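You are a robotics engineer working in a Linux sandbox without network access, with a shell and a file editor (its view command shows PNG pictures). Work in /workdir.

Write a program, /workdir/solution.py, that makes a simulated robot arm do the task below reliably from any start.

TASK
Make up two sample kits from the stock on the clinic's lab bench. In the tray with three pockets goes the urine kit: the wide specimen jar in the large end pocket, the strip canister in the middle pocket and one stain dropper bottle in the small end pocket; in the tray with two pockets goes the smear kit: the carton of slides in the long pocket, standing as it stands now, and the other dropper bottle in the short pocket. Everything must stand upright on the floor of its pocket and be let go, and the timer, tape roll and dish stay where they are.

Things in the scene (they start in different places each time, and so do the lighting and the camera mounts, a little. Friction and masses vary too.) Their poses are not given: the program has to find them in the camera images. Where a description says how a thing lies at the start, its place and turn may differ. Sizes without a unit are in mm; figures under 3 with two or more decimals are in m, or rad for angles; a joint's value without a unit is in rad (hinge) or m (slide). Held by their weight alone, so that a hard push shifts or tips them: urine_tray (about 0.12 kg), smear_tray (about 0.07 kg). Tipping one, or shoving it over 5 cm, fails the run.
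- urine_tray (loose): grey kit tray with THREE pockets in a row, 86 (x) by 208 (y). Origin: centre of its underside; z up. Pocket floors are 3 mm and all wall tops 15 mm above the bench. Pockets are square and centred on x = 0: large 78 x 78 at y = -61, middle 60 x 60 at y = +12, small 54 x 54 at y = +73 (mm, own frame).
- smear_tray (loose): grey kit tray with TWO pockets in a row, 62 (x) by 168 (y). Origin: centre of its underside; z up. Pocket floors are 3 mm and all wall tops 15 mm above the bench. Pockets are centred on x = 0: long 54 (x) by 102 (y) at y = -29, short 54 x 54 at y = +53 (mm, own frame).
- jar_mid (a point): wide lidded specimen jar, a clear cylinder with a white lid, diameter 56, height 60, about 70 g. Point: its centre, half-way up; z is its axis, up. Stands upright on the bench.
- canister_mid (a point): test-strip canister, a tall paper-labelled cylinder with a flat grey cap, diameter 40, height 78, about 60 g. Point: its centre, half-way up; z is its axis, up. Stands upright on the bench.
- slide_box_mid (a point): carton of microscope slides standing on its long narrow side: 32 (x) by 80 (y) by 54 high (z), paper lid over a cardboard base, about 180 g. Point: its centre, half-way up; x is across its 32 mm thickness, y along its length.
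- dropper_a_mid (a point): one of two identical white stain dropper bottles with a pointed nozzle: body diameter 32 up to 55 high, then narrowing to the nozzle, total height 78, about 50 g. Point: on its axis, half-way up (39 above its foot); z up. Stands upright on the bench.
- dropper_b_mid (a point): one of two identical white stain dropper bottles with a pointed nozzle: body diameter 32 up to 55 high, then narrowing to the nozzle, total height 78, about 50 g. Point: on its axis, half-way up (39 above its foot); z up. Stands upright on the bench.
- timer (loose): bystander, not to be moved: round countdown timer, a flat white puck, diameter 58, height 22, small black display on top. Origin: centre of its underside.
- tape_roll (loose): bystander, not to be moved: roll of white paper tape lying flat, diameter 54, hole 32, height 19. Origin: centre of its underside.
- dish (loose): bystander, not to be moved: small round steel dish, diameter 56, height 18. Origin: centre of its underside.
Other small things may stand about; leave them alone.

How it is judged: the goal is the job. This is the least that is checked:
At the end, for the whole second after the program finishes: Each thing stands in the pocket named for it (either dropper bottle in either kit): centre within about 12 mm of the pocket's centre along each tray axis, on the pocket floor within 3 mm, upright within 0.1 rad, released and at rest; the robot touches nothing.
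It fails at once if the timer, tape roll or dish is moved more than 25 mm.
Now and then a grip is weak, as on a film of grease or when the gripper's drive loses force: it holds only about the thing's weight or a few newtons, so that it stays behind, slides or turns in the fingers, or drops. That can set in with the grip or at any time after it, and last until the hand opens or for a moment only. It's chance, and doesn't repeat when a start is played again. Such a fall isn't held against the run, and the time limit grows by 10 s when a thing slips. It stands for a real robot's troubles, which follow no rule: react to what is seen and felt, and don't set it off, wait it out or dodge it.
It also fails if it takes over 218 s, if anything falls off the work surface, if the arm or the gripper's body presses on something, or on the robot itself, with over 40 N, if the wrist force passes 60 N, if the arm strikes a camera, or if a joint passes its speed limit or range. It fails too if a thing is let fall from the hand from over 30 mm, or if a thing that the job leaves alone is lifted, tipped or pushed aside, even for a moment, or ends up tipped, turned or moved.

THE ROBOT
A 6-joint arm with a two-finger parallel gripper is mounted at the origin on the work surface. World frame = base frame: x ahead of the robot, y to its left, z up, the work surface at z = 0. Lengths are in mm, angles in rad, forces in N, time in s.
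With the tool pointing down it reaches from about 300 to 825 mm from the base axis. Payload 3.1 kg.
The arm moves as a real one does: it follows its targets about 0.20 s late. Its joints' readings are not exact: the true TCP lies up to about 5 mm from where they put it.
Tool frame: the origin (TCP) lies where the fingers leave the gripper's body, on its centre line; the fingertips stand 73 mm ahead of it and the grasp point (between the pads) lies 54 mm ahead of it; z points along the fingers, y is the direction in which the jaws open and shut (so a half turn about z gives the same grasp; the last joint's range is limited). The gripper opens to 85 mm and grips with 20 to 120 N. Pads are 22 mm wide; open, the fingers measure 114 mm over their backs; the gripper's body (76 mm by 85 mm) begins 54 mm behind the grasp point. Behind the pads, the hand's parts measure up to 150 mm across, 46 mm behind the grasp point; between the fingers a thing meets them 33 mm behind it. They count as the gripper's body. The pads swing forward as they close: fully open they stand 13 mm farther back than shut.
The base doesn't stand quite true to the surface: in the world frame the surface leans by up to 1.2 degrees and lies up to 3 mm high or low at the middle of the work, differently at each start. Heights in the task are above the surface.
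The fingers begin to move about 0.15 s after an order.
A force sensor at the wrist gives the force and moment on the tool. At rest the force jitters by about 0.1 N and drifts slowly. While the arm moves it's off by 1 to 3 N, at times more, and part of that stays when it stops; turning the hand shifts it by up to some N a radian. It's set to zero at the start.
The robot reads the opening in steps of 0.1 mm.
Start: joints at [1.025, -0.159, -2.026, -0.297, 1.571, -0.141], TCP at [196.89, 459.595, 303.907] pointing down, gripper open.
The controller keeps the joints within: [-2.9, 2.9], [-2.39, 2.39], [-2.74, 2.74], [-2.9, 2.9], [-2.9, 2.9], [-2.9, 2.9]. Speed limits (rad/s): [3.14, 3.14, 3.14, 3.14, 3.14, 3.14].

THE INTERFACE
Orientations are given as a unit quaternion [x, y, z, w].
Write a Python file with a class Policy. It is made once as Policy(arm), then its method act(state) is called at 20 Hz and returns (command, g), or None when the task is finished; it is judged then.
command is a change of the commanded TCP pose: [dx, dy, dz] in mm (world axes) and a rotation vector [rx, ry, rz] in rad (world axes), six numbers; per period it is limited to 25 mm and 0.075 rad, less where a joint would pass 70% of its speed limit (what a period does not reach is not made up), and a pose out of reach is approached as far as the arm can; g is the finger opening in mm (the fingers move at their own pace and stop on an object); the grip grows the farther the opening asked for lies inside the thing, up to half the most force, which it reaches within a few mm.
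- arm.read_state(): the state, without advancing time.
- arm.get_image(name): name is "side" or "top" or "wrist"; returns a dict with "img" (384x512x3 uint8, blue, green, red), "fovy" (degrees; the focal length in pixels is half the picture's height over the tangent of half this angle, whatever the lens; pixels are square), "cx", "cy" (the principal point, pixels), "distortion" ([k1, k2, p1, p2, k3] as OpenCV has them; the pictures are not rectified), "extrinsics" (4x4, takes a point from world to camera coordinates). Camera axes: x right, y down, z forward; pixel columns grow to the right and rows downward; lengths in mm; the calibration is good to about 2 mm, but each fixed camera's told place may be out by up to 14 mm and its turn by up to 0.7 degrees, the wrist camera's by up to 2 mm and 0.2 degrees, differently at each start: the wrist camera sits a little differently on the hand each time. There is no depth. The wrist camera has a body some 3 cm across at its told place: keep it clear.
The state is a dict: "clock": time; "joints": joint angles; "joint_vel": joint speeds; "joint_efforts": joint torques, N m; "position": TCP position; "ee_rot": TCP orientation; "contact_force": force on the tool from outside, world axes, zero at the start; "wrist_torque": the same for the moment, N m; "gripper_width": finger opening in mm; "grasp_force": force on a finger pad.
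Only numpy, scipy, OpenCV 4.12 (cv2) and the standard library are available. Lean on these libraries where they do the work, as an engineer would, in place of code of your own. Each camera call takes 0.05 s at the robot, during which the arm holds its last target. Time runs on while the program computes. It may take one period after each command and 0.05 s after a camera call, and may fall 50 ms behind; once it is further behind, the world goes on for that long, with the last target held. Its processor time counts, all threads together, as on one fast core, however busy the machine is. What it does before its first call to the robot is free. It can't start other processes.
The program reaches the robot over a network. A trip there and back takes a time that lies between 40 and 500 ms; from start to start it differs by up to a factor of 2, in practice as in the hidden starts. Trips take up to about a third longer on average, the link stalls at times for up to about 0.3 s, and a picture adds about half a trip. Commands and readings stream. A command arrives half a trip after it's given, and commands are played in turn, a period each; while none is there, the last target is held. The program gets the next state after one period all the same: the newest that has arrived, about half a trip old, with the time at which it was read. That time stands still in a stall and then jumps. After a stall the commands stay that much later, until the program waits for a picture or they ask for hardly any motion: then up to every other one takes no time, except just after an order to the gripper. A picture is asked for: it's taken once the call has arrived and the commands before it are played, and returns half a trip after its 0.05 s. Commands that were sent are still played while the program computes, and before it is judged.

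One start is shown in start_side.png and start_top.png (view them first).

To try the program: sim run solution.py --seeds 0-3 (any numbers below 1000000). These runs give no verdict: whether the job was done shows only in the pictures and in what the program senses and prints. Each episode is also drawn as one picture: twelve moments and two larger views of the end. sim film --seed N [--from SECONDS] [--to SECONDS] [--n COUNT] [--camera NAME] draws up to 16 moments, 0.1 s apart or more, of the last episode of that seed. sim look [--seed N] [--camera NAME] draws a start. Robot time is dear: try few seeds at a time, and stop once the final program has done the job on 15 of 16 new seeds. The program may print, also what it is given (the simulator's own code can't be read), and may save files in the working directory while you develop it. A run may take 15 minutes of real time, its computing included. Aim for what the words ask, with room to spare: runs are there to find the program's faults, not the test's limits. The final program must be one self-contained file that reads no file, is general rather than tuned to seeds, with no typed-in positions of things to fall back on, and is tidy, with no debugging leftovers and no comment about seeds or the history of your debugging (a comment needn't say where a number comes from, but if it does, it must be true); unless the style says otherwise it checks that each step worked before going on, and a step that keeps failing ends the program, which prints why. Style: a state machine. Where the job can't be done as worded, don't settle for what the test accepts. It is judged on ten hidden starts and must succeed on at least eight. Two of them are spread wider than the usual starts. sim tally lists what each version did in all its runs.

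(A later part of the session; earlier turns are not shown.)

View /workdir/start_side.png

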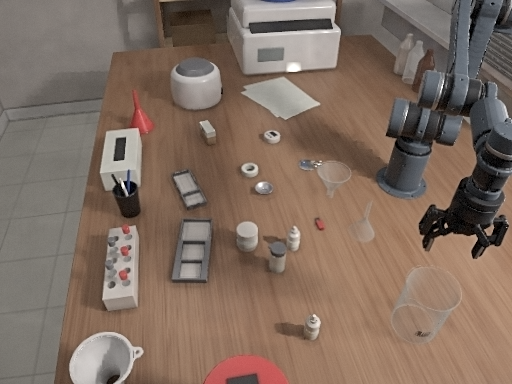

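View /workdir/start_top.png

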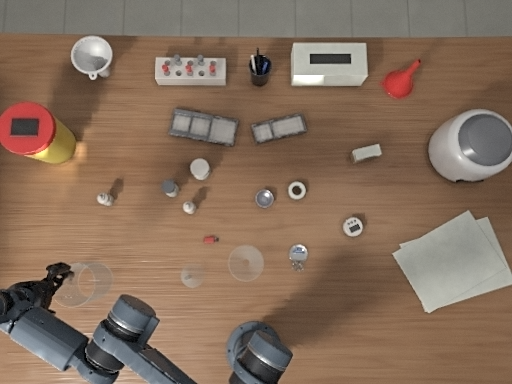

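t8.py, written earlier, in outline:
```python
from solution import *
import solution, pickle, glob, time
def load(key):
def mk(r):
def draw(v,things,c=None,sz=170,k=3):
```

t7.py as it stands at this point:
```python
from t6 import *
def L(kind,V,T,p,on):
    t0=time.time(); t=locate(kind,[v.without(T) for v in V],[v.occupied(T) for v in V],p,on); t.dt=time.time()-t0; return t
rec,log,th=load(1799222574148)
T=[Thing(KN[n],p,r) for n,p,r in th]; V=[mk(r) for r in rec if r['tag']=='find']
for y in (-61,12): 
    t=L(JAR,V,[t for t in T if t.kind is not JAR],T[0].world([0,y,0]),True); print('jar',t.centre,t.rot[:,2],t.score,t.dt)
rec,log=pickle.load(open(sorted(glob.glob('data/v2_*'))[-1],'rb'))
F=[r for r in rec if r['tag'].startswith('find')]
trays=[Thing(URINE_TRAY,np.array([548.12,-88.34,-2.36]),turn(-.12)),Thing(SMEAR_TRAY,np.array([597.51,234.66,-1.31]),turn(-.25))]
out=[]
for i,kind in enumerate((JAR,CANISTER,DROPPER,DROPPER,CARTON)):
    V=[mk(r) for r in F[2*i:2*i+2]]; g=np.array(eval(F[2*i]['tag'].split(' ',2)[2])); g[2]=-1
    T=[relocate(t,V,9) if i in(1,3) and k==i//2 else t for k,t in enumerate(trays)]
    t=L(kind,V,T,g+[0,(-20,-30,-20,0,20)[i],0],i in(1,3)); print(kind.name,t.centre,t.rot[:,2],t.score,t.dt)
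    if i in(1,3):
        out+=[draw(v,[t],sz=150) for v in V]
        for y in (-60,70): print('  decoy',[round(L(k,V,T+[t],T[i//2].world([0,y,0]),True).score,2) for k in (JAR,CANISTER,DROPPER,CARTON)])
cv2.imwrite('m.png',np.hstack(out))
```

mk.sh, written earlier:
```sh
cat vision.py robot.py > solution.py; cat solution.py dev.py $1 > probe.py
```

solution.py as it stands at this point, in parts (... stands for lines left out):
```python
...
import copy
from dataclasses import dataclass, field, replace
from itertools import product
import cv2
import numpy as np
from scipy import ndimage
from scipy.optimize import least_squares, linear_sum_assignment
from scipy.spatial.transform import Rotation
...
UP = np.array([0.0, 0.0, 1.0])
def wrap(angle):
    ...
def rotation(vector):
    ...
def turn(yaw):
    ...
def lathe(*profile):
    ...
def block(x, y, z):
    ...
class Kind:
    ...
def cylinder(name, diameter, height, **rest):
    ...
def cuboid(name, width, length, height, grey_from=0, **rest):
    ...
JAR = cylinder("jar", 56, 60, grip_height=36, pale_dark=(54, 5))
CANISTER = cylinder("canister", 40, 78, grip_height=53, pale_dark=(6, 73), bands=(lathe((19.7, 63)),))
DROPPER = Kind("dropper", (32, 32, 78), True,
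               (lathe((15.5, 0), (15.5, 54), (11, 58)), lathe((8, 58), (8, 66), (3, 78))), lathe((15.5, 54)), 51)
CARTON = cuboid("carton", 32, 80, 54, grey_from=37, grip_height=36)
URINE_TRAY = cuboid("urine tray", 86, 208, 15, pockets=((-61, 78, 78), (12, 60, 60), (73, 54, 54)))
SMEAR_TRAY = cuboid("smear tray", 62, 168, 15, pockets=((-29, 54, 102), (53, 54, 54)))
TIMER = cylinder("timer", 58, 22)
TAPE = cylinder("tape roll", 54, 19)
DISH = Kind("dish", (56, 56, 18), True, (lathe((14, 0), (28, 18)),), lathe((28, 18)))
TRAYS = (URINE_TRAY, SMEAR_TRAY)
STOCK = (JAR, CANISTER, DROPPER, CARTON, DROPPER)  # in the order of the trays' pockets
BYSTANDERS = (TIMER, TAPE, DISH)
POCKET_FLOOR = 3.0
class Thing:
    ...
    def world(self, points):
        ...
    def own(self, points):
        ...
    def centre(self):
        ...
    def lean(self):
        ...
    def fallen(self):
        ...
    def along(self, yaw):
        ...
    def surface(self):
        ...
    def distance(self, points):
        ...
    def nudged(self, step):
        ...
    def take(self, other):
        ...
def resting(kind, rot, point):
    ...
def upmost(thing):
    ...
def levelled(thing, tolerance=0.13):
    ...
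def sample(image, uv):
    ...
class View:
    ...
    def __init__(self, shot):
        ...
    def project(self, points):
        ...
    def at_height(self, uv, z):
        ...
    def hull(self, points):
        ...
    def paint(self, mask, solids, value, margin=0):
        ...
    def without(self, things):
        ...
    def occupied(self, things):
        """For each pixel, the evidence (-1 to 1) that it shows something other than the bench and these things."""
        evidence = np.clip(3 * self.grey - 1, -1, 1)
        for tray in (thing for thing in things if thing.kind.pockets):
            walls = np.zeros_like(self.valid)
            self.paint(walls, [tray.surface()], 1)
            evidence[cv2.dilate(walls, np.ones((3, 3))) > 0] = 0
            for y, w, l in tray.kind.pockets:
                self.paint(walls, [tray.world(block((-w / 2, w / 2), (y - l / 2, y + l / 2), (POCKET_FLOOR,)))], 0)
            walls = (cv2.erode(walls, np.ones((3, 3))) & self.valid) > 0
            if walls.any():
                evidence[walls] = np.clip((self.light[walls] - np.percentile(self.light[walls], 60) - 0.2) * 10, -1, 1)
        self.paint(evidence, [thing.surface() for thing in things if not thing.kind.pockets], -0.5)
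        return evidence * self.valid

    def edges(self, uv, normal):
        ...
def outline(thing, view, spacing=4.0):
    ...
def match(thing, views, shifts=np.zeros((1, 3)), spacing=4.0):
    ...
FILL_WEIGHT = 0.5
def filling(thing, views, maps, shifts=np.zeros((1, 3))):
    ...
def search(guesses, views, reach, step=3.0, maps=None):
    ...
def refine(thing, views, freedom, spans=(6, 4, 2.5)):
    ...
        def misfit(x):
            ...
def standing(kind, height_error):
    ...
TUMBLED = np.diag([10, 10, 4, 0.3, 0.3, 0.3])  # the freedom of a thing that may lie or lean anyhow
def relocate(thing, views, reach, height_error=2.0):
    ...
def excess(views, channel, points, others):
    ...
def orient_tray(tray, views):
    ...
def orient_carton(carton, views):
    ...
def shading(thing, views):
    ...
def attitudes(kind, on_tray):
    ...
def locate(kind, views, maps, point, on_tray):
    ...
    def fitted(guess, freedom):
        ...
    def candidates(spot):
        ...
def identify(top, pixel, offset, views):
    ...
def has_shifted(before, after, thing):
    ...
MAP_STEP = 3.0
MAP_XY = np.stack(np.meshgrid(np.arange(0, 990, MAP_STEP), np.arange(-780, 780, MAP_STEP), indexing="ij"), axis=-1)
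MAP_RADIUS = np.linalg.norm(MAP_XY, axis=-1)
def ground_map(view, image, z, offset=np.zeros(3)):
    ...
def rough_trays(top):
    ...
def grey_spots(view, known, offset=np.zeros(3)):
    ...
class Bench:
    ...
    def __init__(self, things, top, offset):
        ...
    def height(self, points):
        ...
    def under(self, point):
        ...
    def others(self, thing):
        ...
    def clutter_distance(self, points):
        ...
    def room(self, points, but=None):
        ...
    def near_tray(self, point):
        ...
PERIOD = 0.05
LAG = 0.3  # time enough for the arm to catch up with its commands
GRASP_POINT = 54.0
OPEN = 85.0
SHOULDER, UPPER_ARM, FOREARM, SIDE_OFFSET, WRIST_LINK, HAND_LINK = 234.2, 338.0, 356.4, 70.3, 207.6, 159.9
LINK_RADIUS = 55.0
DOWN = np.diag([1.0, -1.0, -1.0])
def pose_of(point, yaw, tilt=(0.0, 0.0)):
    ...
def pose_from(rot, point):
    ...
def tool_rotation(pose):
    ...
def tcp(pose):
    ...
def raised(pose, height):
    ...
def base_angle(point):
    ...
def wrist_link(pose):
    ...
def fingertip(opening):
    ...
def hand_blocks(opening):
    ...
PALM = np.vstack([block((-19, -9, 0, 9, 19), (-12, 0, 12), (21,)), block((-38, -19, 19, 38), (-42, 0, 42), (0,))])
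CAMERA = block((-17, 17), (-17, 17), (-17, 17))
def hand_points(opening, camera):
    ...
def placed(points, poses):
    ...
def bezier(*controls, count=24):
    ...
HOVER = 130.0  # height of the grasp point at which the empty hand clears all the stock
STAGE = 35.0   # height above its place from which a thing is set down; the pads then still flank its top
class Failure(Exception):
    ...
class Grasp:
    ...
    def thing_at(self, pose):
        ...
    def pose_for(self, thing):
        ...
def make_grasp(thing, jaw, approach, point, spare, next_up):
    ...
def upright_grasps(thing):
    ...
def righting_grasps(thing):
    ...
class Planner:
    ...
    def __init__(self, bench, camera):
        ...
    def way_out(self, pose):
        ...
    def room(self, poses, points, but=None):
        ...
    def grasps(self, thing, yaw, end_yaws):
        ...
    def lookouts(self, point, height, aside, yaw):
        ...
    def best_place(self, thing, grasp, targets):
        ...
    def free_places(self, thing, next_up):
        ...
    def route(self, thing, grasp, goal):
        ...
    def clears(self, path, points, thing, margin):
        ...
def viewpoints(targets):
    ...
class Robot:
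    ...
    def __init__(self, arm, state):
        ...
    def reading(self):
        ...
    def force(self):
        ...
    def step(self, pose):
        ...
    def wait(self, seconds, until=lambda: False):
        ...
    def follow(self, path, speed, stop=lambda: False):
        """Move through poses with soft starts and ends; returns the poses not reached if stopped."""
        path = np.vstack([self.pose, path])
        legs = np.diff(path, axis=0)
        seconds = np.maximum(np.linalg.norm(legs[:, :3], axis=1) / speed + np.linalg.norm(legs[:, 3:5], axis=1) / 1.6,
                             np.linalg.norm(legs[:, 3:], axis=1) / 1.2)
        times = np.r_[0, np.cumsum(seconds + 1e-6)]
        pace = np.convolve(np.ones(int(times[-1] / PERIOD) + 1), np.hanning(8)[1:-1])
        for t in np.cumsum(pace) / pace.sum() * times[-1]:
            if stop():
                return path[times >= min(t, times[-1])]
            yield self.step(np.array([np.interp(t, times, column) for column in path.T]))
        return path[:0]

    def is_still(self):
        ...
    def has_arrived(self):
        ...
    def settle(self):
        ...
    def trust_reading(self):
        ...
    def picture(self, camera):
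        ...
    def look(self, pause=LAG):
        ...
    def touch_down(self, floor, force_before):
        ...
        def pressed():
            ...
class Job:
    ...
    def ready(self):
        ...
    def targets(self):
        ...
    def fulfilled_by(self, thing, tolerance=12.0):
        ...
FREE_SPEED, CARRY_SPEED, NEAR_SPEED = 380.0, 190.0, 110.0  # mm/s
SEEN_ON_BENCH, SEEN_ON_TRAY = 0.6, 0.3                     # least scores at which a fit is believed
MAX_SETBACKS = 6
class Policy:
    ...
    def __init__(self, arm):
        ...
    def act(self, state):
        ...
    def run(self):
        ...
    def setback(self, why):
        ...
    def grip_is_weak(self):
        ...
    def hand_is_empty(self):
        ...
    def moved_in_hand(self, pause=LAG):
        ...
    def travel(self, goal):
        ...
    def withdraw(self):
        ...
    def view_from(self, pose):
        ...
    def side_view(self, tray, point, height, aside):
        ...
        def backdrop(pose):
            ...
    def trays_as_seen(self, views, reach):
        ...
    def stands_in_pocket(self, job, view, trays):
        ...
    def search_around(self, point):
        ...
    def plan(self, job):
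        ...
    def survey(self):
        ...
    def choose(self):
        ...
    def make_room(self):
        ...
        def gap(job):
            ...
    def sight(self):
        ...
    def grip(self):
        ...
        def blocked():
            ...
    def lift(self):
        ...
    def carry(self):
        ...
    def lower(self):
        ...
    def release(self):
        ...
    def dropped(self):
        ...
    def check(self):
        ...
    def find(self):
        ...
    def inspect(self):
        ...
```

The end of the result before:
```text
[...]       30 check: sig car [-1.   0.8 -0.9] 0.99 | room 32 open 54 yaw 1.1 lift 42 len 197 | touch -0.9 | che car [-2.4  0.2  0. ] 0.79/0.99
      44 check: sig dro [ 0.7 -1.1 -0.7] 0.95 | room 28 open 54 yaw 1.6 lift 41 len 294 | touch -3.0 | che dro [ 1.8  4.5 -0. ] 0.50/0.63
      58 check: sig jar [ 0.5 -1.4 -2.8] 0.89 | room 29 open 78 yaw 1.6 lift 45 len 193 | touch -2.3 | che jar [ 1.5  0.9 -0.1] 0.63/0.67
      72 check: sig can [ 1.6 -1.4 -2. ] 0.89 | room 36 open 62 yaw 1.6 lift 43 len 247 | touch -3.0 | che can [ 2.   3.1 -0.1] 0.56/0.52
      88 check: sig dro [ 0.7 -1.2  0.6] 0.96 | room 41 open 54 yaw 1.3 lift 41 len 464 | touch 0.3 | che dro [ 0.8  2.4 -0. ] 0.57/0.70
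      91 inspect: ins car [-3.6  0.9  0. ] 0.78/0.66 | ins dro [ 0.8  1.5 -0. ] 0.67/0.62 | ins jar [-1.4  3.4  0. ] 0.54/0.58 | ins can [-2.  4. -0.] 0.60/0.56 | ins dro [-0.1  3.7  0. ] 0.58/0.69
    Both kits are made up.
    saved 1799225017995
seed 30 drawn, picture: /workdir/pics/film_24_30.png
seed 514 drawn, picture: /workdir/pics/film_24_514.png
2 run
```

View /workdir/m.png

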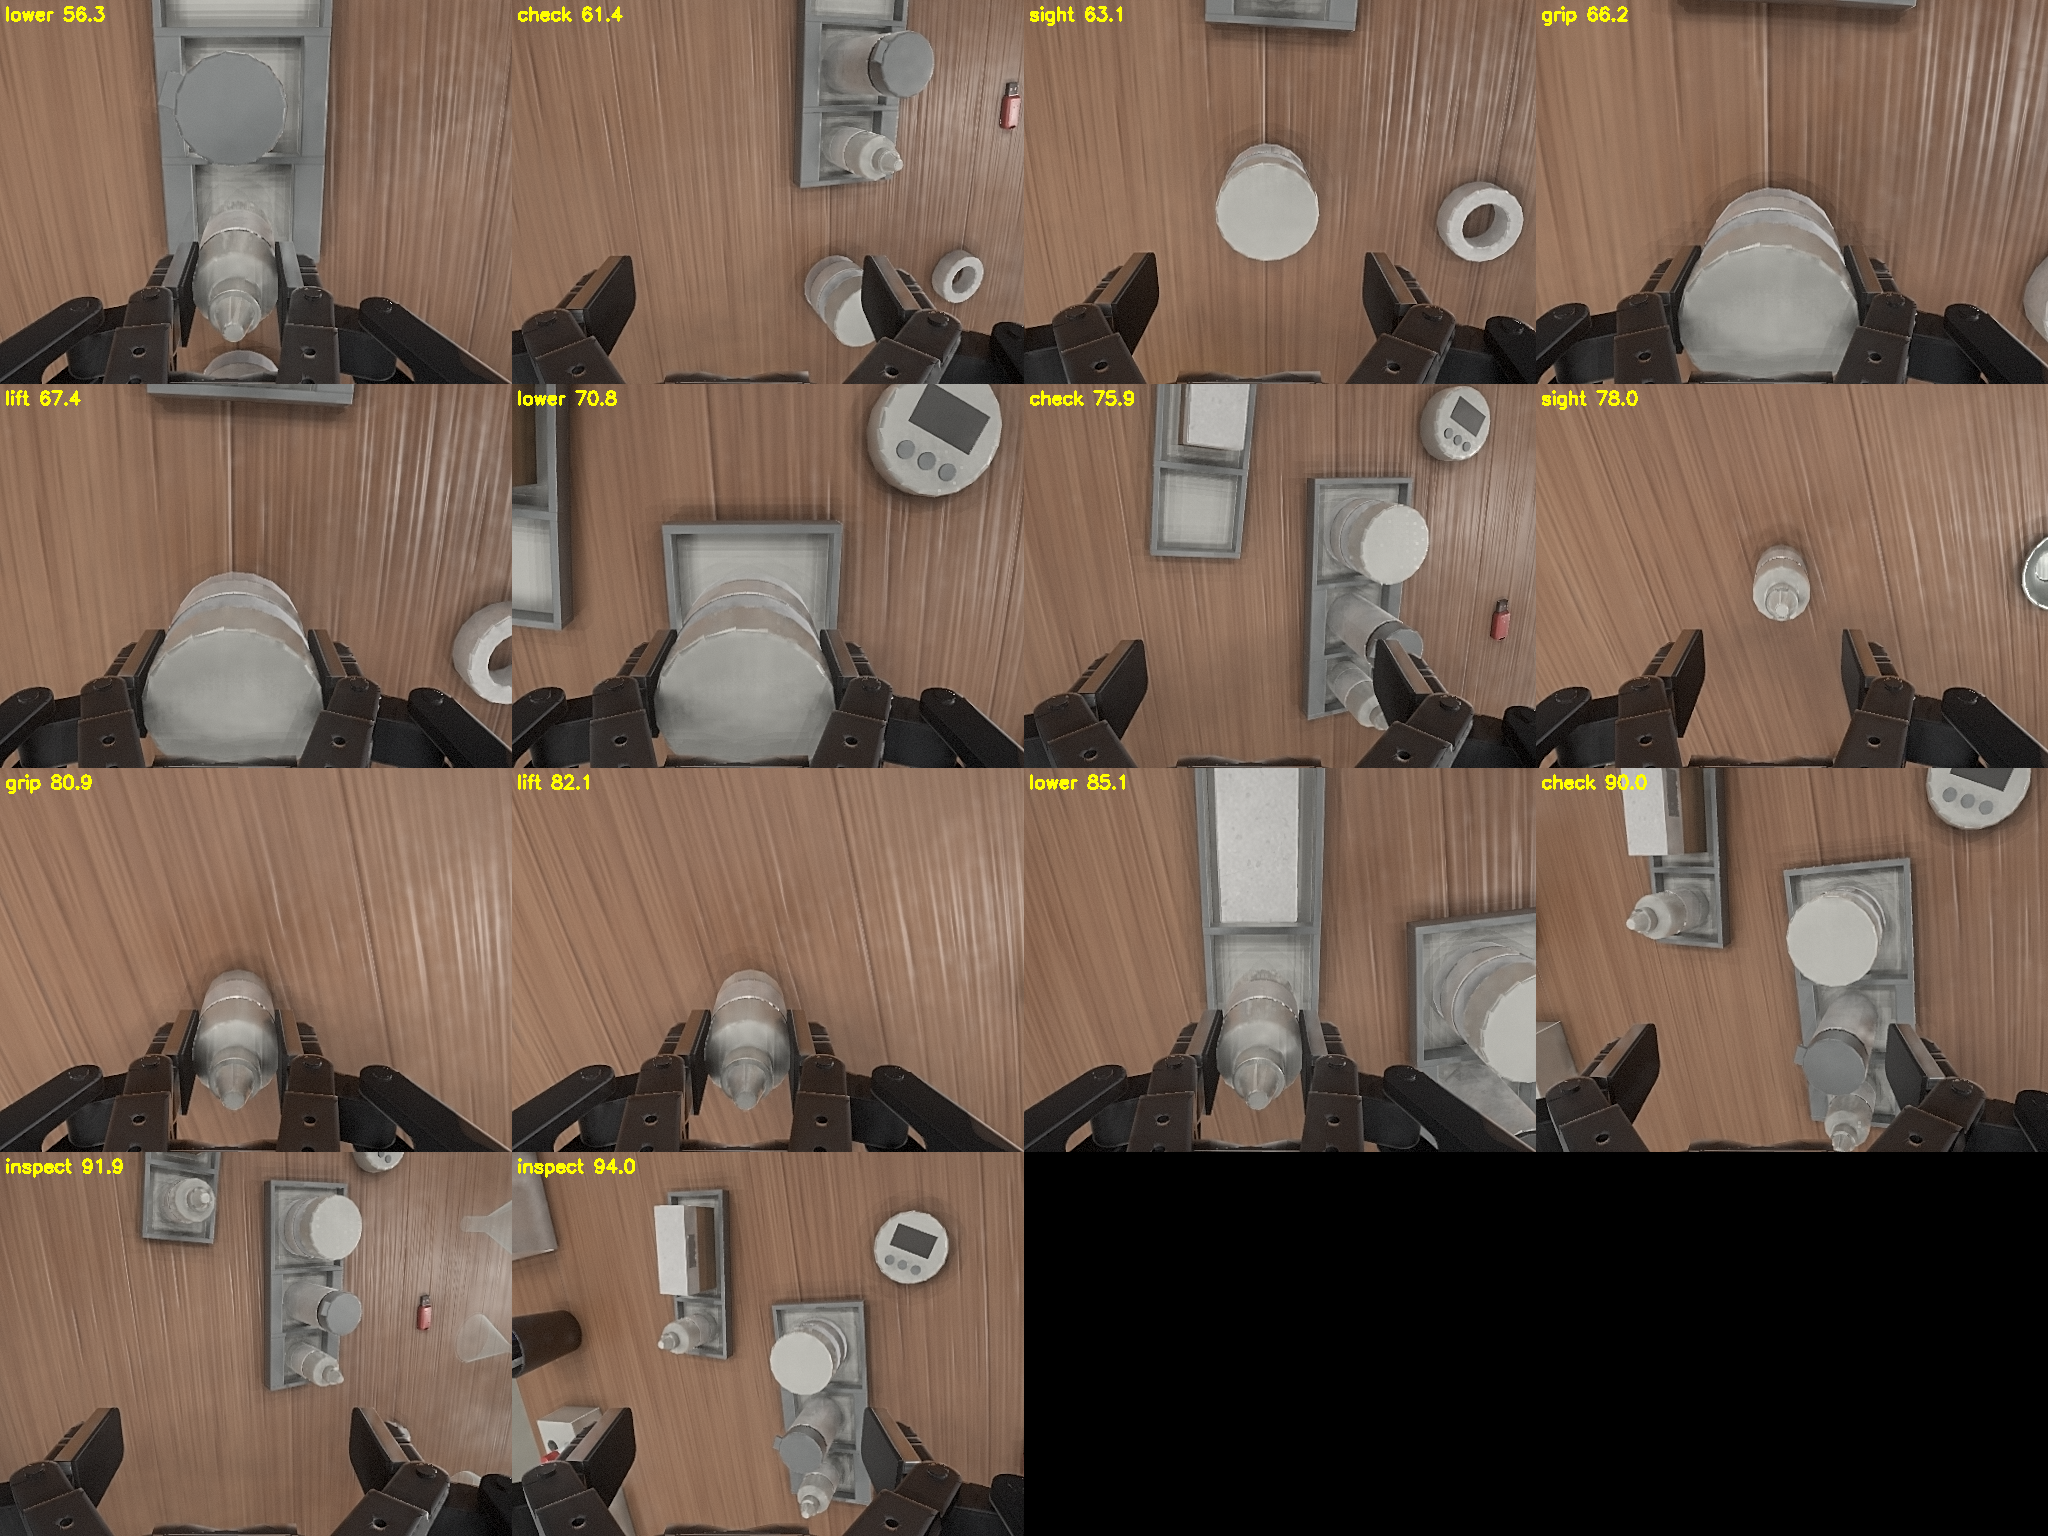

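```bash
cd /workdir; python3 - <<'E'
def sub(s,a,b):
    assert s.count(a)==1,(s.count(a),a); return s.replace(a,b)
s=open('robot.py').read()
s=sub(s,"axis=1) / 1.6,","axis=1) / 0.9,")
s=sub(s,"np.linalg.norm(legs[:, 3:], axis=1) / 1.2)","np.abs(legs[:, 5]) / 1.2)")
open('robot.py','w').write(s)
s=open('vision.py').read()
s=sub(s,"- 0.2) * 10, -1, 1)","- 0.2) * 10, -0.5, 1)")
open('vision.py','w').write(s)
E
sh mk.sh; cat > t17.py <<'E'
from t8 import *
import collections
S=collections.defaultdict(list)
for key in (1799225014976,1799225017995):
    rec,log,T=load(key); P=policy(rec,T); placed_=[]
    for i,r in enumerate(rec):
        if r['tag'] in('inspect','check'):
            v=mk(r)
            if r['tag']=='check': placed_.append(min(T[2:7],key=lambda t:np.linalg.norm((t.pos-rec[i-1]['st']['position'])[:2])))
            P.bench.things=T[:2]+placed_; tr=P.trays_as_seen([v],9)
            for t in T[2:7]:
                k=min(T[:2],key=lambda x:x.distance(t.pos))
                ray=t.centre-v.eye
                if outline(t,v)[2]>.9 and abs(ray[0]/ray[2])>.5:
                    y=min((p[0] for p in k.kind.pockets),key=lambda y:abs(y-k.own(t.pos)[1]))
                    O=[x for x in placed_ if x is not t]+list(tr.values()); f=relocate(Job(t,tr[k],y).targets()[0],[v.without(O)],12,.5)
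                    S[t.kind.name,t in placed_].append([f.score,f.score+.5*filling(f,[v],[v.occupied(O)])[0]])
for k in sorted(S): a=np.array(S[k]); print('%-20s'%(k,),'%3d'%len(a),a.min(0) if k[1] else a.max(0),np.median(a,0))
E
OMP_NUM_THREADS=1 python3 t17.py;  OMP_NUM_THREADS=1 python3 t7.py 2>&1 | tail -12; cat solution.py
```

```text
('canister', False)    1 [0.21 0.15] [0.21 0.15]
('canister', True)     5 [0.46 0.42] [0.56 0.56]
('carton', True)       4 [0.79 0.74] [0.81 1.  ]
('dropper', False)     1 [0.18 0.18] [0.18 0.18]
('dropper', True)      9 [0.5  0.51] [0.57 0.59]
('jar', True)          4 [0.54 0.58] [0.62 0.66]
jar [ 678.27 -142.37   34.29] [0. 0. 1.] 0.45699363946914673 0.834752082824707
jar [699.95 -79.06  33.87] [-0.22 -0.98 -0.  ] 0.46420774531443043 0.7381644248962402
jar [418.93 135.61  26.99] [-0. -1. -0.] 1.290000682559072 0.23025035858154297
canister [ 566.18 -132.52   25.64] [-0.69 -0.71 -0.16] 0.7375966249509939 1.3702385425567627
  decoy [0.17, 0.17, 0.21, 0.26]
  decoy [0.26, 0.23, 0.24, 0.37]
dropper [478.83 326.59  14.7 ] [ 0. -1.  0.] 1.4237844944000244 0.22970342636108398
dropper [609.25 230.58  17.06] [-0.33 -0.94 -0.  ] 0.3213217491284013 1.1448602676391602
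  decoy [0.21, 0.15, 0.19, 0.42]
  decoy [0.17, 0.14, 0.19, 0.23]
carton [ 626.3  -237.66   21.12] [0. 0. 1.] 1.4575009047985077 0.31697988510131836
"""Make up the urine kit and the smear kit from the stock on the bench.

The top camera gives rough places. The wrist camera identifies and locates each thing by fitting
its outline to the edges in the pictures. A state machine then moves the things one at a time,
checks each step, and finds a thing again (standing it up if need be) when it has slipped.
Lengths are in mm, angles in rad, forces in N.
"""
import copy
from dataclasses import dataclass, field, replace
from itertools import product

import cv2
import numpy as np
from scipy import ndimage
from scipy.optimize import least_squares, linear_sum_assignment
from scipy.spatial.transform import Rotation

cv2.setNumThreads(1)
UP = np.array([0.0, 0.0, 1.0])


# ---------------------------------------------------------------- things

def wrap(angle):
    return (angle + np.pi) % (2 * np.pi) - np.pi


def rotation(vector):
    return cv2.Rodrigues(np.asarray(vector, float))[0]


def turn(yaw):
    return rotation(yaw * UP)


def lathe(*profile):
    """Points on a solid of revolution, from (radius, height) pairs."""
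    a = np.linspace(0, 2 * np.pi, 24, endpoint=False)
    return np.vstack([np.c_[r * np.cos(a), r * np.sin(a), np.full_like(a, z)] for r, z in profile])


def block(x, y, z):
    """The points of a grid, from their values on each axis; two values each give the corners of a box."""
    return np.array(list(product(x, y, z)), float)


@dataclass(frozen=True, eq=False)
class Kind:
    """A kind of thing. Its own frame has the origin at the centre of its foot, with z up."""
    name: str
    size: tuple
    round: bool
    parts: tuple              # convex solids that make up what looks grey or white
    rim: np.ndarray           # a level rim that shows as an edge from above
    grip_height: float = 0.0  # where the grasp point goes when it stands upright
    pale_dark: tuple = ()     # two heights that tell its ends apart by their shade
    bands: tuple = ()         # rings around its side that show as edges
    pockets: tuple = ()       # (y, width, length) of each


def cylinder(name, diameter, height, **rest):
    r = diameter / 2 - 0.3
    return Kind(name, (diameter, diameter, height), True, (lathe((r, 0), (r, height)),), lathe((r, height)), **rest)


def cuboid(name, width, length, height, grey_from=0, **rest):
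    x, y = (-width / 2, width / 2), (-length / 2, length / 2)
    return Kind(name, (width, length, height), False, (block(x, y, (grey_from, height)),), block(x, y, (height,)), **rest)


JAR = cylinder("jar", 56, 60, grip_height=36, pale_dark=(54, 5))
CANISTER = cylinder("canister", 40, 78, grip_height=53, pale_dark=(6, 73), bands=(lathe((19.7, 63)),))
DROPPER = Kind("dropper", (32, 32, 78), True,
               (lathe((15.5, 0), (15.5, 54), (11, 58)), lathe((8, 58), (8, 66), (3, 78))), lathe((15.5, 54)), 51)
CARTON = cuboid("carton", 32, 80, 54, grey_from=37, grip_height=36)
URINE_TRAY = cuboid("urine tray", 86, 208, 15, pockets=((-61, 78, 78), (12, 60, 60), (73, 54, 54)))
SMEAR_TRAY = cuboid("smear tray", 62, 168, 15, pockets=((-29, 54, 102), (53, 54, 54)))
TIMER = cylinder("timer", 58, 22)
TAPE = cylinder("tape roll", 54, 19)
DISH = Kind("dish", (56, 56, 18), True, (lathe((14, 0), (28, 18)),), lathe((28, 18)))
TRAYS = (URINE_TRAY, SMEAR_TRAY)
STOCK = (JAR, CANISTER, DROPPER, CARTON, DROPPER)  # in the order of the trays' pockets
BYSTANDERS = (TIMER, TAPE, DISH)
POCKET_FLOOR = 3.0


@dataclass(eq=False)
class Thing:
    kind: Kind
    pos: np.ndarray
    rot: np.ndarray = field(default_factory=lambda: np.eye(3))
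    score: float = 0.0  # how well it matched the pictures

    def world(self, points):
        return np.asarray(points, float) @ self.rot.T + self.pos

    def own(self, points):
        return (points - self.pos) @ self.rot

    @property
    def centre(self):
        return self.world([0, 0, self.kind.size[2] / 2])

    @property
    def lean(self):
        return np.arccos(np.clip(self.rot[2, 2], -1, 1))

    @property
    def fallen(self):
        return self.lean > 0.7

    def along(self, yaw):
        """The bearing along its length that is nearest to a yaw."""
        return yaw + wrap(2 * (np.arctan2(self.rot[1, 1], self.rot[0, 1]) - yaw)) / 2

    def surface(self):
        """Points spread over the cylinder or box that encloses it."""
        w, l, h = self.kind.size
        levels = np.linspace(0, h, 4)
        if self.kind.round:
            return self.world(lathe(*[(w / 2, z) for z in levels])[::2])
        return self.world(block((-w / 2, w / 2), np.linspace(-l / 2, l / 2, 6), levels))

    def distance(self, points):
        """Signed distance of points from the cylinder or box that encloses it."""
        out = np.abs((points - self.centre) @ self.rot)
        if self.kind.round:
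            out[..., 0], out[..., 1] = np.hypot(out[..., 0], out[..., 1]), 0
            out = out[..., ::2] - np.array(self.kind.size[::2]) / 2
        else:
            out = out - np.array(self.kind.size) / 2
        return np.linalg.norm(np.maximum(out, 0), axis=-1) + np.minimum(out.max(axis=-1), 0)

    def nudged(self, step):
        """A copy shifted by step[:3] and turned about its centre by the rotation vector step[3:]."""
        rot = rotation(step[3:]) @ self.rot
        return replace(self, rot=rot, pos=self.centre + step[:3] - rot[:, 2] * self.kind.size[2] / 2)

    def take(self, other):
        self.pos, self.rot, self.score = other.pos, other.rot, other.score


def resting(kind, rot, point):
    """A thing turned by rot, with its centre above a point and its lowest part at that point's height."""
    thing = Thing(kind, np.zeros(3), rot)
    thing.pos = point - np.r_[thing.centre[:2], thing.surface()[:, 2].min()]
    return thing


def upmost(thing):
    """The direction, in a thing's own frame, that is up when it rests flat on what is now its lowest side."""
    up = thing.rot[2]
    if thing.kind.round and abs(up[2]) < 0.75:
        return np.r_[up[:2], 0] / np.linalg.norm(up[:2])
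    axis = np.abs(up).argmax()
    return np.eye(3)[axis] * np.sign(up[axis])


def levelled(thing, tolerance=0.13):
    """A thing that nearly rests flat, turned so that it does."""
    swing = np.cross(thing.rot @ upmost(thing), UP)
    sine = np.linalg.norm(swing)
    return thing.nudged(np.r_[0, 0, 0, swing * np.arcsin(sine) / sine]) if 0 < sine < tolerance else thing


# ---------------------------------------------------------------- vision

def sample(image, uv):
    out = cv2.remap(image, uv.reshape(-1, uv.shape[-2], 2).astype(np.float32), None, cv2.INTER_LINEAR)
    return out.reshape(uv.shape[:-1] + image.shape[2:])


class View:
    """A rectified picture with its camera, and how grey (unlike the wooden bench) each pixel is."""

    def __init__(self, shot):
        h, w = shot["img"].shape[:2]
        f = h / 2 / np.tan(np.radians(shot["fovy"]) / 2)
        self.K = np.array([[f, 0, shot["cx"]], [0, f, shot["cy"]], [0, 0, 1]])
        self.E = np.array(shot["extrinsics"], float)
        self.eye = -self.E[:3, :3].T @ self.E[:3, 3]
        u, v = cv2.initUndistortRectifyMap(self.K, np.asarray(shot["distortion"], float), None, self.K, (w, h), cv2.CV_32FC1)
        img = cv2.remap(shot["img"].astype(np.float32), u, v, cv2.INTER_LINEAR, borderMode=cv2.BORDER_REPLICATE)
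        self.valid = np.zeros((h, w), np.uint8)
        self.valid[4:-4, 4:-4] = ((u > 3) & (u < w - 4) & (v > 3) & (v < h - 4))[4:-4, 4:-4]
        blue, green, red = cv2.split(cv2.GaussianBlur(img, (0, 0), 0.7))
        warmth = (red - blue) / (red + blue + 10)
        self.warmth = warmth / float(np.percentile(warmth[::4, ::4], 70))
        self.grey = np.clip(1 - self.warmth, 0, 0.9) / 0.9
        self.light = np.log((red + green + blue) / 3 + 10)
        self.yellow = (green - blue) / (np.abs(red - blue) + 15)
        self.slopes = cv2.merge([cv2.Sobel(cv2.GaussianBlur(a, (0, 0), 0.8), cv2.CV_32F, dx, 1 - dx, scale=1 / 8)
                                 for a in (self.grey, self.light) for dx in (1, 0)])

    def project(self, points):
        p = points @ (self.K @ self.E[:3, :3]).T + self.K @ self.E[:3, 3]
        return p[..., :2] / np.maximum(p[..., 2:], 1.0)

    def at_height(self, uv, z):
        ray = np.insert(np.asarray(uv, float), 2, 1, axis=-1) @ np.linalg.inv(self.K).T @ self.E[:3, :3]
        return self.eye + ray * ((z - self.eye[2]) / ray[..., 2:])

    def hull(self, points):
        return cv2.convexHull(np.rint(self.project(points)).astype(np.int32))

    def paint(self, mask, solids, value, margin=0):
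        for solid in solids:
            cv2.fillConvexPoly(mask, self.hull(solid), value)
            if margin:
                cv2.polylines(mask, [self.hull(solid)], True, value, 2 * margin)

    def without(self, things):
        """A copy in which the hand's edges, and those that these things account for, count for next to nothing."""
        limit = self.valid.astype(np.float32)
        for thing in things:
            for y, w, l in thing.kind.pockets:
                rims = [block((-w / 2, w / 2), (y - l / 2, y + l / 2), (z,)) for z in (POCKET_FLOOR, thing.kind.size[2])]
                for rim in rims + [thing.kind.rim, thing.kind.parts[0]]:
                    cv2.polylines(limit, [self.hull(thing.world(rim))], True, 0.01, 4)
        self.paint(limit, [thing.surface() for thing in things if not thing.kind.pockets], 0, 3)
        view = copy.copy(self)
        strength = np.maximum(np.linalg.norm(self.slopes, axis=-1), 1e-6)
        view.slopes = self.slopes * np.minimum(limit * self.valid / strength, 1)[..., None]
        return view

    def occupied(self, things):
        """For each pixel, the evidence (-1 to 1) that it shows something other than the bench and these things."""
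        evidence = np.clip(3 * self.grey - 1, -1, 1)
        for tray in (thing for thing in things if thing.kind.pockets):
            walls = np.zeros_like(self.valid)
            self.paint(walls, [tray.surface()], 1)
            evidence[cv2.dilate(walls, np.ones((3, 3))) > 0] = 0
            for y, w, l in tray.kind.pockets:
                self.paint(walls, [tray.world(block((-w / 2, w / 2), (y - l / 2, y + l / 2), (POCKET_FLOOR,)))], 0)
            walls = (cv2.erode(walls, np.ones((3, 3))) & self.valid) > 0
            if walls.any():
                evidence[walls] = np.clip((self.light[walls] - np.percentile(self.light[walls], 60) - 0.2) * 10, -0.5, 1)
        self.paint(evidence, [thing.surface() for thing in things if not thing.kind.pockets], -0.5)
        return evidence * self.valid

    def edges(self, uv, normal):
        """Evidence for an outline at uv: greyness ends there, or brightness changes beside something grey."""
        s = sample(self.slopes, uv)
        fade = -(s[..., 0] * normal[..., 0] + s[..., 1] * normal[..., 1])
        step = np.abs(s[..., 2] * normal[..., 0] + s[..., 3] * normal[..., 1])
        along = np.abs(s[..., 2] * normal[..., 1] - s[..., 3] * normal[..., 0])
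        inside = np.clip(2.5 * sample(self.grey, uv - 3 * normal) - 0.4, 0, 1)
        return (np.maximum(fade, 0) + 1.5 * np.maximum(step - along, 0)) * inside


def outline(thing, view, spacing=4.0):
    """Visible points of a thing's outline (own frame), their outward normals in the picture, and their share."""
    parts, bands, eye = thing.kind.parts, thing.kind.bands, thing.own(view.eye)
    solids = parts + bands + ((thing.kind.rim,) if eye[2] > thing.kind.size[2] else ())
    points, normals, owner, hulls = [], [], [], []
    for k, solid in enumerate(solids):
        uv = view.project(thing.world(solid)).astype(np.float32)
        order = cv2.convexHull(uv, returnPoints=False).ravel()
        hulls.append(uv[order])
        order = np.r_[order, order[0]]
        side = np.diff(uv[order], axis=0)
        size = np.maximum(np.linalg.norm(side, axis=1), 1e-6)
        ends = np.r_[0, np.cumsum(size)]
        count = int(np.clip(ends[-1] / spacing, 8, 480 / spacing))
        s = (np.arange(count) + 0.5) * ends[-1] / count
        i = np.searchsorted(ends, s) - 1
        t = ((s - ends[i]) / size[i])[:, None]
        points.append(solid[order[i]] * (1 - t) + solid[order[i + 1]] * t)
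        normals.append(np.c_[side[i, 1], -side[i, 0]] / size[i, None])
        owner.append(np.full(count, k))
    points, normals, owner = np.vstack(points), np.vstack(normals), np.concatenate(owner)
    uv = view.project(thing.world(points))
    depth = np.array([[cv2.pointPolygonTest(hull, p, True) for p in uv.tolist()] for hull in hulls[:len(parts)]])
    depth[owner == np.arange(len(parts))[:, None]] = -1
    exposed = np.where(owner < len(parts), depth.max(axis=0) < 0, depth[0] > 3)
    on_band = (owner >= len(parts)) & (owner < len(parts) + len(bands))
    exposed &= ~on_band | ((points * (eye - points))[:, :2].sum(axis=1) > 0)
    seen = exposed & (sample(view.valid, uv) > 0)
    return points[seen], normals[seen], seen.sum() / max(exposed.sum(), 1)


def match(thing, views, shifts=np.zeros((1, 3)), spacing=4.0):
    """How much of a thing's outline shows in the views (0 to 1), for each of several shifts of it."""
    total, weight, fullest = np.zeros(len(shifts)), 0.0, 0.0
    for view in views:
        points, normals, share = outline(thing, view, spacing)
        if share > 0.3:
            uv = view.project(thing.world(points) + shifts[:, None])
            total += share * np.tanh(view.edges(uv, normals) / 0.08).mean(axis=1)
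            weight, fullest = weight + share, max(fullest, share)
    return total / max(weight, 0.3) * min(fullest / 0.8, 1)


FILL_WEIGHT = 0.5


def filling(thing, views, maps, shifts=np.zeros((1, 3))):
    """The mean, over a thing's inside, of one evidence map per view; for each of several shifts of it."""
    low, high = thing.kind.parts[0].min(axis=0), thing.kind.parts[0].max(axis=0)
    inside = thing.world(low + (high - low) * block((0.2, 0.5, 0.8), (0.2, 0.5, 0.8), (0.08, 0.3, 0.53, 0.76)))
    return np.mean([sample(m, view.project(inside + shifts[:, None])).mean(axis=1) for view, m in zip(views, maps)], axis=0)
< truncated lines 319-1072 >
...ws = self.job.thing, self.bench, []
        tray = min(bench.trays, key=lambda t: t.distance(point))
        aside, yaw = (130, tray.along(self.robot.pose[5])) if bench.near_tray(point) else (70, self.robot.pose[5])
        for pose in self.planner.lookouts(bench.under(point), 205, aside, yaw):
            views.append((yield from self.view_from(pose)))
        trays = self.trays_as_seen(views, 24)
        others = [trays.get(other, other) for other in bench.others(thing)]
        spots = [view.at_height(pixel, 20) for view in views for pixel in grey_spots(view, others)]
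        spots += [tray.world([0, y, 0]) for tray in bench.trays for y, _, _ in tray.kind.pockets
                  if tray.distance(bench.under(point)) < 70]
        maps, views = [view.occupied(others) for view in views], [view.without(others) for view in views]
        tried, fits = [], []
        for spot in sorted(map(bench.under, [point] + spots), key=lambda p: np.linalg.norm(p[:2] - point[:2])):
            if len(tried) < 5 and bench.clutter_distance(spot) > 5 and all(np.linalg.norm(spot - p) > 28 for p in tried):
                tried.append(spot)
                fit = locate(thing.kind, views, maps, spot, bench.near_tray(spot))
                if fit.score > (SEEN_ON_TRAY if bench.near_tray(fit.centre) else SEEN_ON_BENCH + 0.5 * FILL_WEIGHT):
                    fits.append(fit)
                    if fit.score > 1.1 or (len(tried) == 1 and self.job.fulfilled_by(fit)):
                        break
        if fits:
            thing.take(max(fits, key=lambda t: t.score))
            # Off-centre in its pocket it might be propped on a wall, which hardly shows: then it is seated afresh.
            self.job.done = replace(self.job, tray=trays[self.job.tray]).fulfilled_by(thing, 5) and not self.job.via_bench
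        return bool(fits)

    def plan(self, job):
        """A grasp for a job's thing and a pose to put it in: its pocket if it is ready for that, else the open bench."""
        thing, planner = job.thing, self.planner
        grasps = planner.grasps(thing, self.robot.pose[5], [job.tray.along(np.pi / 2), job.tray.along(-np.pi / 2)])
        options = []
        for grasp in grasps[:40]:
            targets = job.targets() if job.ready else planner.free_places(thing, grasp.next_up)
            target, merit = planner.best_place(thing, grasp, targets)
            if np.isfinite(merit):
                options.append((grasp.merit + 0.5 * merit, grasp, target))
            if len(options) == 8:
                break
        return max(options, key=lambda option: option[0])[1:] if options else (None, None)

    # ---- states

    def survey(self):
        """Find the trays and the stock: roughly from the top camera, then closely with the wrist camera."""
        robot = self.robot
        top = robot.picture("top")
        yield from robot.look()
        self.home = raised(robot.pose, 50)
        rough = rough_trays(top)
        hand = top.project(robot.pose[:3])
        pixels = [pixel for pixel in grey_spots(top, rough) if np.linalg.norm(pixel - hand) > 45]
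        points = [tray.world([0, y, 0]) for tray in rough for y in (-70, 70)] + [top.at_height(p, 30) for p in pixels]
        views = []
        for point in viewpoints(np.array(points)):
            yield from robot.follow([pose_of(point, 0)], FREE_SPEED)
            views.append((yield from robot.look()))
        trays = [orient_tray(relocate(tray, views, 36, 10), views) for tray in rough]
        for tray in trays:
            if tray.score < SEEN_ON_BENCH:
                raise Failure(f"the {tray.kind.name} was not found")
        if len(pixels) < len(STOCK):
            raise Failure("fewer things were seen than the kits need")
        offset = np.mean([tray.pos - guess.pos for tray, guess in zip(trays, rough)], axis=0)
        fits = [identify(top, pixel, offset, views) for pixel in pixels]
        merit = [[2 * fit[kind].score - max(f.score for k, f in fit.items() if k is not kind) for fit in fits] for kind in STOCK]
        chosen = linear_sum_assignment(merit, maximize=True)[1]
        stock = [fits[i][kind] for i, kind in zip(chosen, STOCK)]
        for thing in stock:
            if thing.score < SEEN_ON_BENCH:
                raise Failure(f"no {thing.kind.name} was found")
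        rest = [max((fit[kind] for kind in BYSTANDERS), key=lambda t: t.score) for i, fit in enumerate(fits) if i not in chosen]
        rest = [replace(thing, kind=TIMER) for thing in rest if thing.score > 0.92]  # each counts as the largest of them
        self.bench = Bench(trays + stock + rest, top, offset)
        for thing in stock + rest:
            thing.pos = self.bench.under(thing.pos)
        self.planner = Planner(self.bench, np.linalg.inv(robot.mount)[:3, 3])
        pockets = [(tray, y) for tray in trays for y, _, _ in tray.kind.pockets]
        cost = [[np.linalg.norm(thing.pos - tray.world([0, y, 0])) ** 2 if thing.kind is kind else np.inf for thing in stock]
                for kind, (tray, y) in zip(STOCK, pockets)]
        self.jobs = [Job(stock[i], *pocket) for i, pocket in zip(linear_sum_assignment(cost)[1], pockets)]
        yield from robot.trust_reading()
        return self.choose

    def choose(self):
        """Go to the next thing: a fallen or half-moved one first, else the nearest that is easy to get at."""
        waiting = sorted((job for job in self.jobs if not job.done), key=lambda job: (
            not job.via_bench, not job.thing.fallen, job is not self.job, np.linalg.norm(job.thing.pos[:2] - self.robot.pose[:2])))
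        if not waiting:
            return self.inspect
        options = []
        for job in waiting:
            grasp, _ = self.plan(job)
            if grasp and (grasp.room > 9 or job is self.job or not job.ready):
                options = [(job, grasp)]
                break
            options += [(job, grasp)] if grasp else []
        if not options:
            self.job = waiting[0]
            return self.make_room
        self.job, self.grasp = max(options, key=lambda option: option[1].room)
        self.robot.opening = self.grasp.opening
        yield from self.travel(self.planner.way_out(self.grasp.pose)[-1])
        return self.sight

    def make_room(self):
        """The current thing cannot be got at: have its nearest neighbour taken out of its pocket for a while."""
        def gap(job):
            return job.thing.distance(self.job.thing.centre)

        self.setback("is hemmed in")
        neighbour = min((job for job in self.jobs if job.done), key=gap, default=None)
        if neighbour is None or gap(neighbour) > 120:
            raise Failure(f"there is no room or reach to move the {self.job.thing.kind.name}")
        neighbour.done, neighbour.via_bench = False, True
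        yield from self.robot.wait(PERIOD)
        return self.choose

    def sight(self):
        """Locate the thing from close by, and plan its move."""
        thing = self.job.thing
        view = yield from self.robot.look()
        trays = self.trays_as_seen([view], 9) if self.bench.near_tray(thing.centre) else {}
        view = view.without([trays.get(other, other) for other in self.bench.others(thing)])
        if thing.lean < 0.01:
            fit = relocate(thing, [view], 12)
        else:
            fit = levelled(refine(search([thing], [view], 6, 2.0)[0], [view], TUMBLED * 0.15))
        if fit.score < (SEEN_ON_TRAY - 0.1 if self.bench.near_tray(thing.centre) else SEEN_ON_BENCH - 0.1):
            self.setback("is not where it was")
            return self.find
        thing.take(fit)
        self.grasp, self.target = self.plan(self.job)
        self.route = self.grasp and self.planner.route(thing, self.grasp, self.grasp.pose_for(self.target))
        if self.route is None:
            self.setback("has no clear way to its place")
            self.job = None
            return self.choose
        self.to_pocket, self.slipped = self.job.ready, False
        if not (yield from self.robot.wait(1.0, self.robot.has_arrived)):
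            yield from self.robot.trust_reading()
        return self.grip

    def grip(self):
        """Go down around the thing and close the fingers on it."""
        robot, grasp = self.robot, self.grasp
        robot.opening = grasp.opening
        way_in = self.planner.way_out(grasp.pose)[::-1]
        if np.any(np.abs(way_in[0] - robot.pose) > [10, 10, 10, 0.05, 0.05, 0.05]):
            yield from self.travel(way_in[0])
        free = robot.force

        def blocked():
            return robot.force[2] - free[2] > 8

        yield from robot.follow(way_in[2:], NEAR_SPEED, blocked)
        if blocked() or not (yield from robot.settle()) or blocked():
            yield from robot.trust_reading()
            yield from self.withdraw()
            self.setback("could not be reached")
            return self.find
        robot.opening = grasp.width - 10
        yield from robot.wait(2.0, lambda: robot.state["grasp_force"] > 25 or robot.state["gripper_width"] < grasp.width - 6)
        self.grip_view = yield from robot.look()
        self.grip_width = robot.state["gripper_width"]
        if abs(self.grip_width - grasp.width) > 5 or self.grip_is_weak():
            yield from self.withdraw()
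            self.setback("was not gripped firmly")
            return self.choose if abs(self.grip_width - grasp.width) < 5 else self.find
        return self.lift

    def lift(self):
        """Raise the thing a little and see that it has come along."""
        robot = self.robot
        yield from robot.follow([raised(robot.pose, STAGE)], NEAR_SPEED, self.grip_is_weak)
        if (yield from self.moved_in_hand()) or self.grip_is_weak():
            self.setback("slipped as it was lifted")
            self.target, self.to_pocket, self.slipped = self.grasp.thing_at(self.grasp.pose), False, True
            return self.lower
        return self.carry

    def carry(self):
        """Take the thing to above its place. If the grip weakens over the open bench, put it down there."""
        robot, thing = self.robot, self.job.thing
        legs = [self.route[:1], self.route, [raised(self.grasp.pose_for(self.target), STAGE)]]
        for leg, speed in zip(legs, (NEAR_SPEED, CARRY_SPEED, NEAR_SPEED)):
            if np.abs(leg[-1] - robot.pose).max() < 8 and len(leg) == 1:
                continue
            rest = yield from robot.follow(leg, speed, self.hand_is_empty if self.slipped else self.grip_is_weak)
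            if len(rest) and not self.hand_is_empty():
                self.slipped = True
                here = self.grasp.thing_at(robot.pose)
                below = resting(thing.kind, here.rot, self.bench.under(here.centre))
                if self.bench.room(below.surface(), thing) > 10 and np.isfinite(self.planner.best_place(thing, self.grasp, [below])[1]):
                    self.setback("is loose in the fingers")
                    self.target, self.to_pocket = below, False
                    yield from robot.follow([raised(self.grasp.pose_for(below), STAGE)], NEAR_SPEED, self.hand_is_empty)
                    return self.lower
                yield from robot.follow(rest, speed, self.hand_is_empty)
            if self.hand_is_empty():
                return self.dropped
        return self.lower

    def lower(self):
        """Set the thing down by touch; all the way slowly if it may hang lower than it did."""
        robot, goal = self.robot, self.grasp.pose_for(self.target)
        if not (yield from robot.settle()):
            yield from robot.trust_reading()
            yield from robot.follow([raised(goal, STAGE)], NEAR_SPEED)
        self.slipped = self.slipped or (yield from self.moved_in_hand(0)) or self.grip_is_weak()
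        if self.hand_is_empty():
            return self.dropped
        free = robot.force
        if self.slipped:
            yield from robot.follow([np.r_[goal[:2], robot.pose[2], goal[3:]]], NEAR_SPEED)
        else:
            yield from robot.follow([raised(goal, 8)], 0.7 * NEAR_SPEED, self.grip_is_weak)
        touched = yield from robot.touch_down(goal[2] - 9, free)
        contact = robot.reading()[2]
        self.slipped = self.slipped or self.grip_is_weak() or not touched or abs(contact - goal[2]) > 8.5
        if touched:
            yield robot.step(raised(robot.pose, max(0, contact - robot.pose[2] - 0.3)))
        return self.release

    def release(self):
        self.job.thing.take(self.target)
        yield from self.withdraw()
        return self.check if self.to_pocket and not self.slipped else self.find

    def dropped(self):
        self.job.thing.take(self.grasp.thing_at(self.robot.reading()))
        yield from self.withdraw()
        self.setback("fell from the fingers")
        return self.find

    def check(self):
        """See that the thing stands in its pocket."""
        view = yield from self.side_view(self.job.tray, self.job.thing.pos, 160, 130)
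        if self.stands_in_pocket(self.job, view, self.trays_as_seen([view], 9)):
            return self.choose
        self.setback("is not seen standing in its pocket")
        return self.find

    def find(self):
        """Locate the thing, however it lies: where it was last, or else wherever the top camera sees something new."""
        job, bench = self.job, self.bench
        last = job.thing.centre
        found = yield from self.search_around(last)
        if not found:
            yield from self.travel(self.home)
            yield from self.robot.wait(LAG)
            top = self.robot.picture("top")
            spots = [bench.under(top.at_height(pixel, 20) + bench.top_offset)
                     for pixel in grey_spots(top, bench.others(job.thing), bench.top_offset)]
            spots = sorted((p for p in spots if bench.clutter_distance(p) > 10), key=lambda p: np.linalg.norm(p - last))
            for spot in spots[:2] + sorted((tray.pos for tray in bench.trays), key=lambda p: np.linalg.norm(p - last)):
                found = found or (yield from self.search_around(spot))
        if not found:
            raise Failure(f"the {job.thing.kind.name} cannot be found")
        job.via_bench = not job.done and min(tray.distance(job.thing.surface()).min() for tray in bench.trays) < 0
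        return self.choose

    def inspect(self):
        """Look over both finished kits, in case something was knocked after it was checked."""
        for tray in sorted(self.bench.trays, key=lambda t: np.linalg.norm(t.pos - self.robot.pose[:3])):
            view = yield from self.side_view(tray, tray.pos, 240, 170)
            trays = self.trays_as_seen([view], 9)
            for job in self.jobs:
                if job.tray is tray and not self.stands_in_pocket(job, view, trays):
                    self.job = job
                    self.setback("is no longer seen standing in its pocket")
                    return self.find
        return None
```

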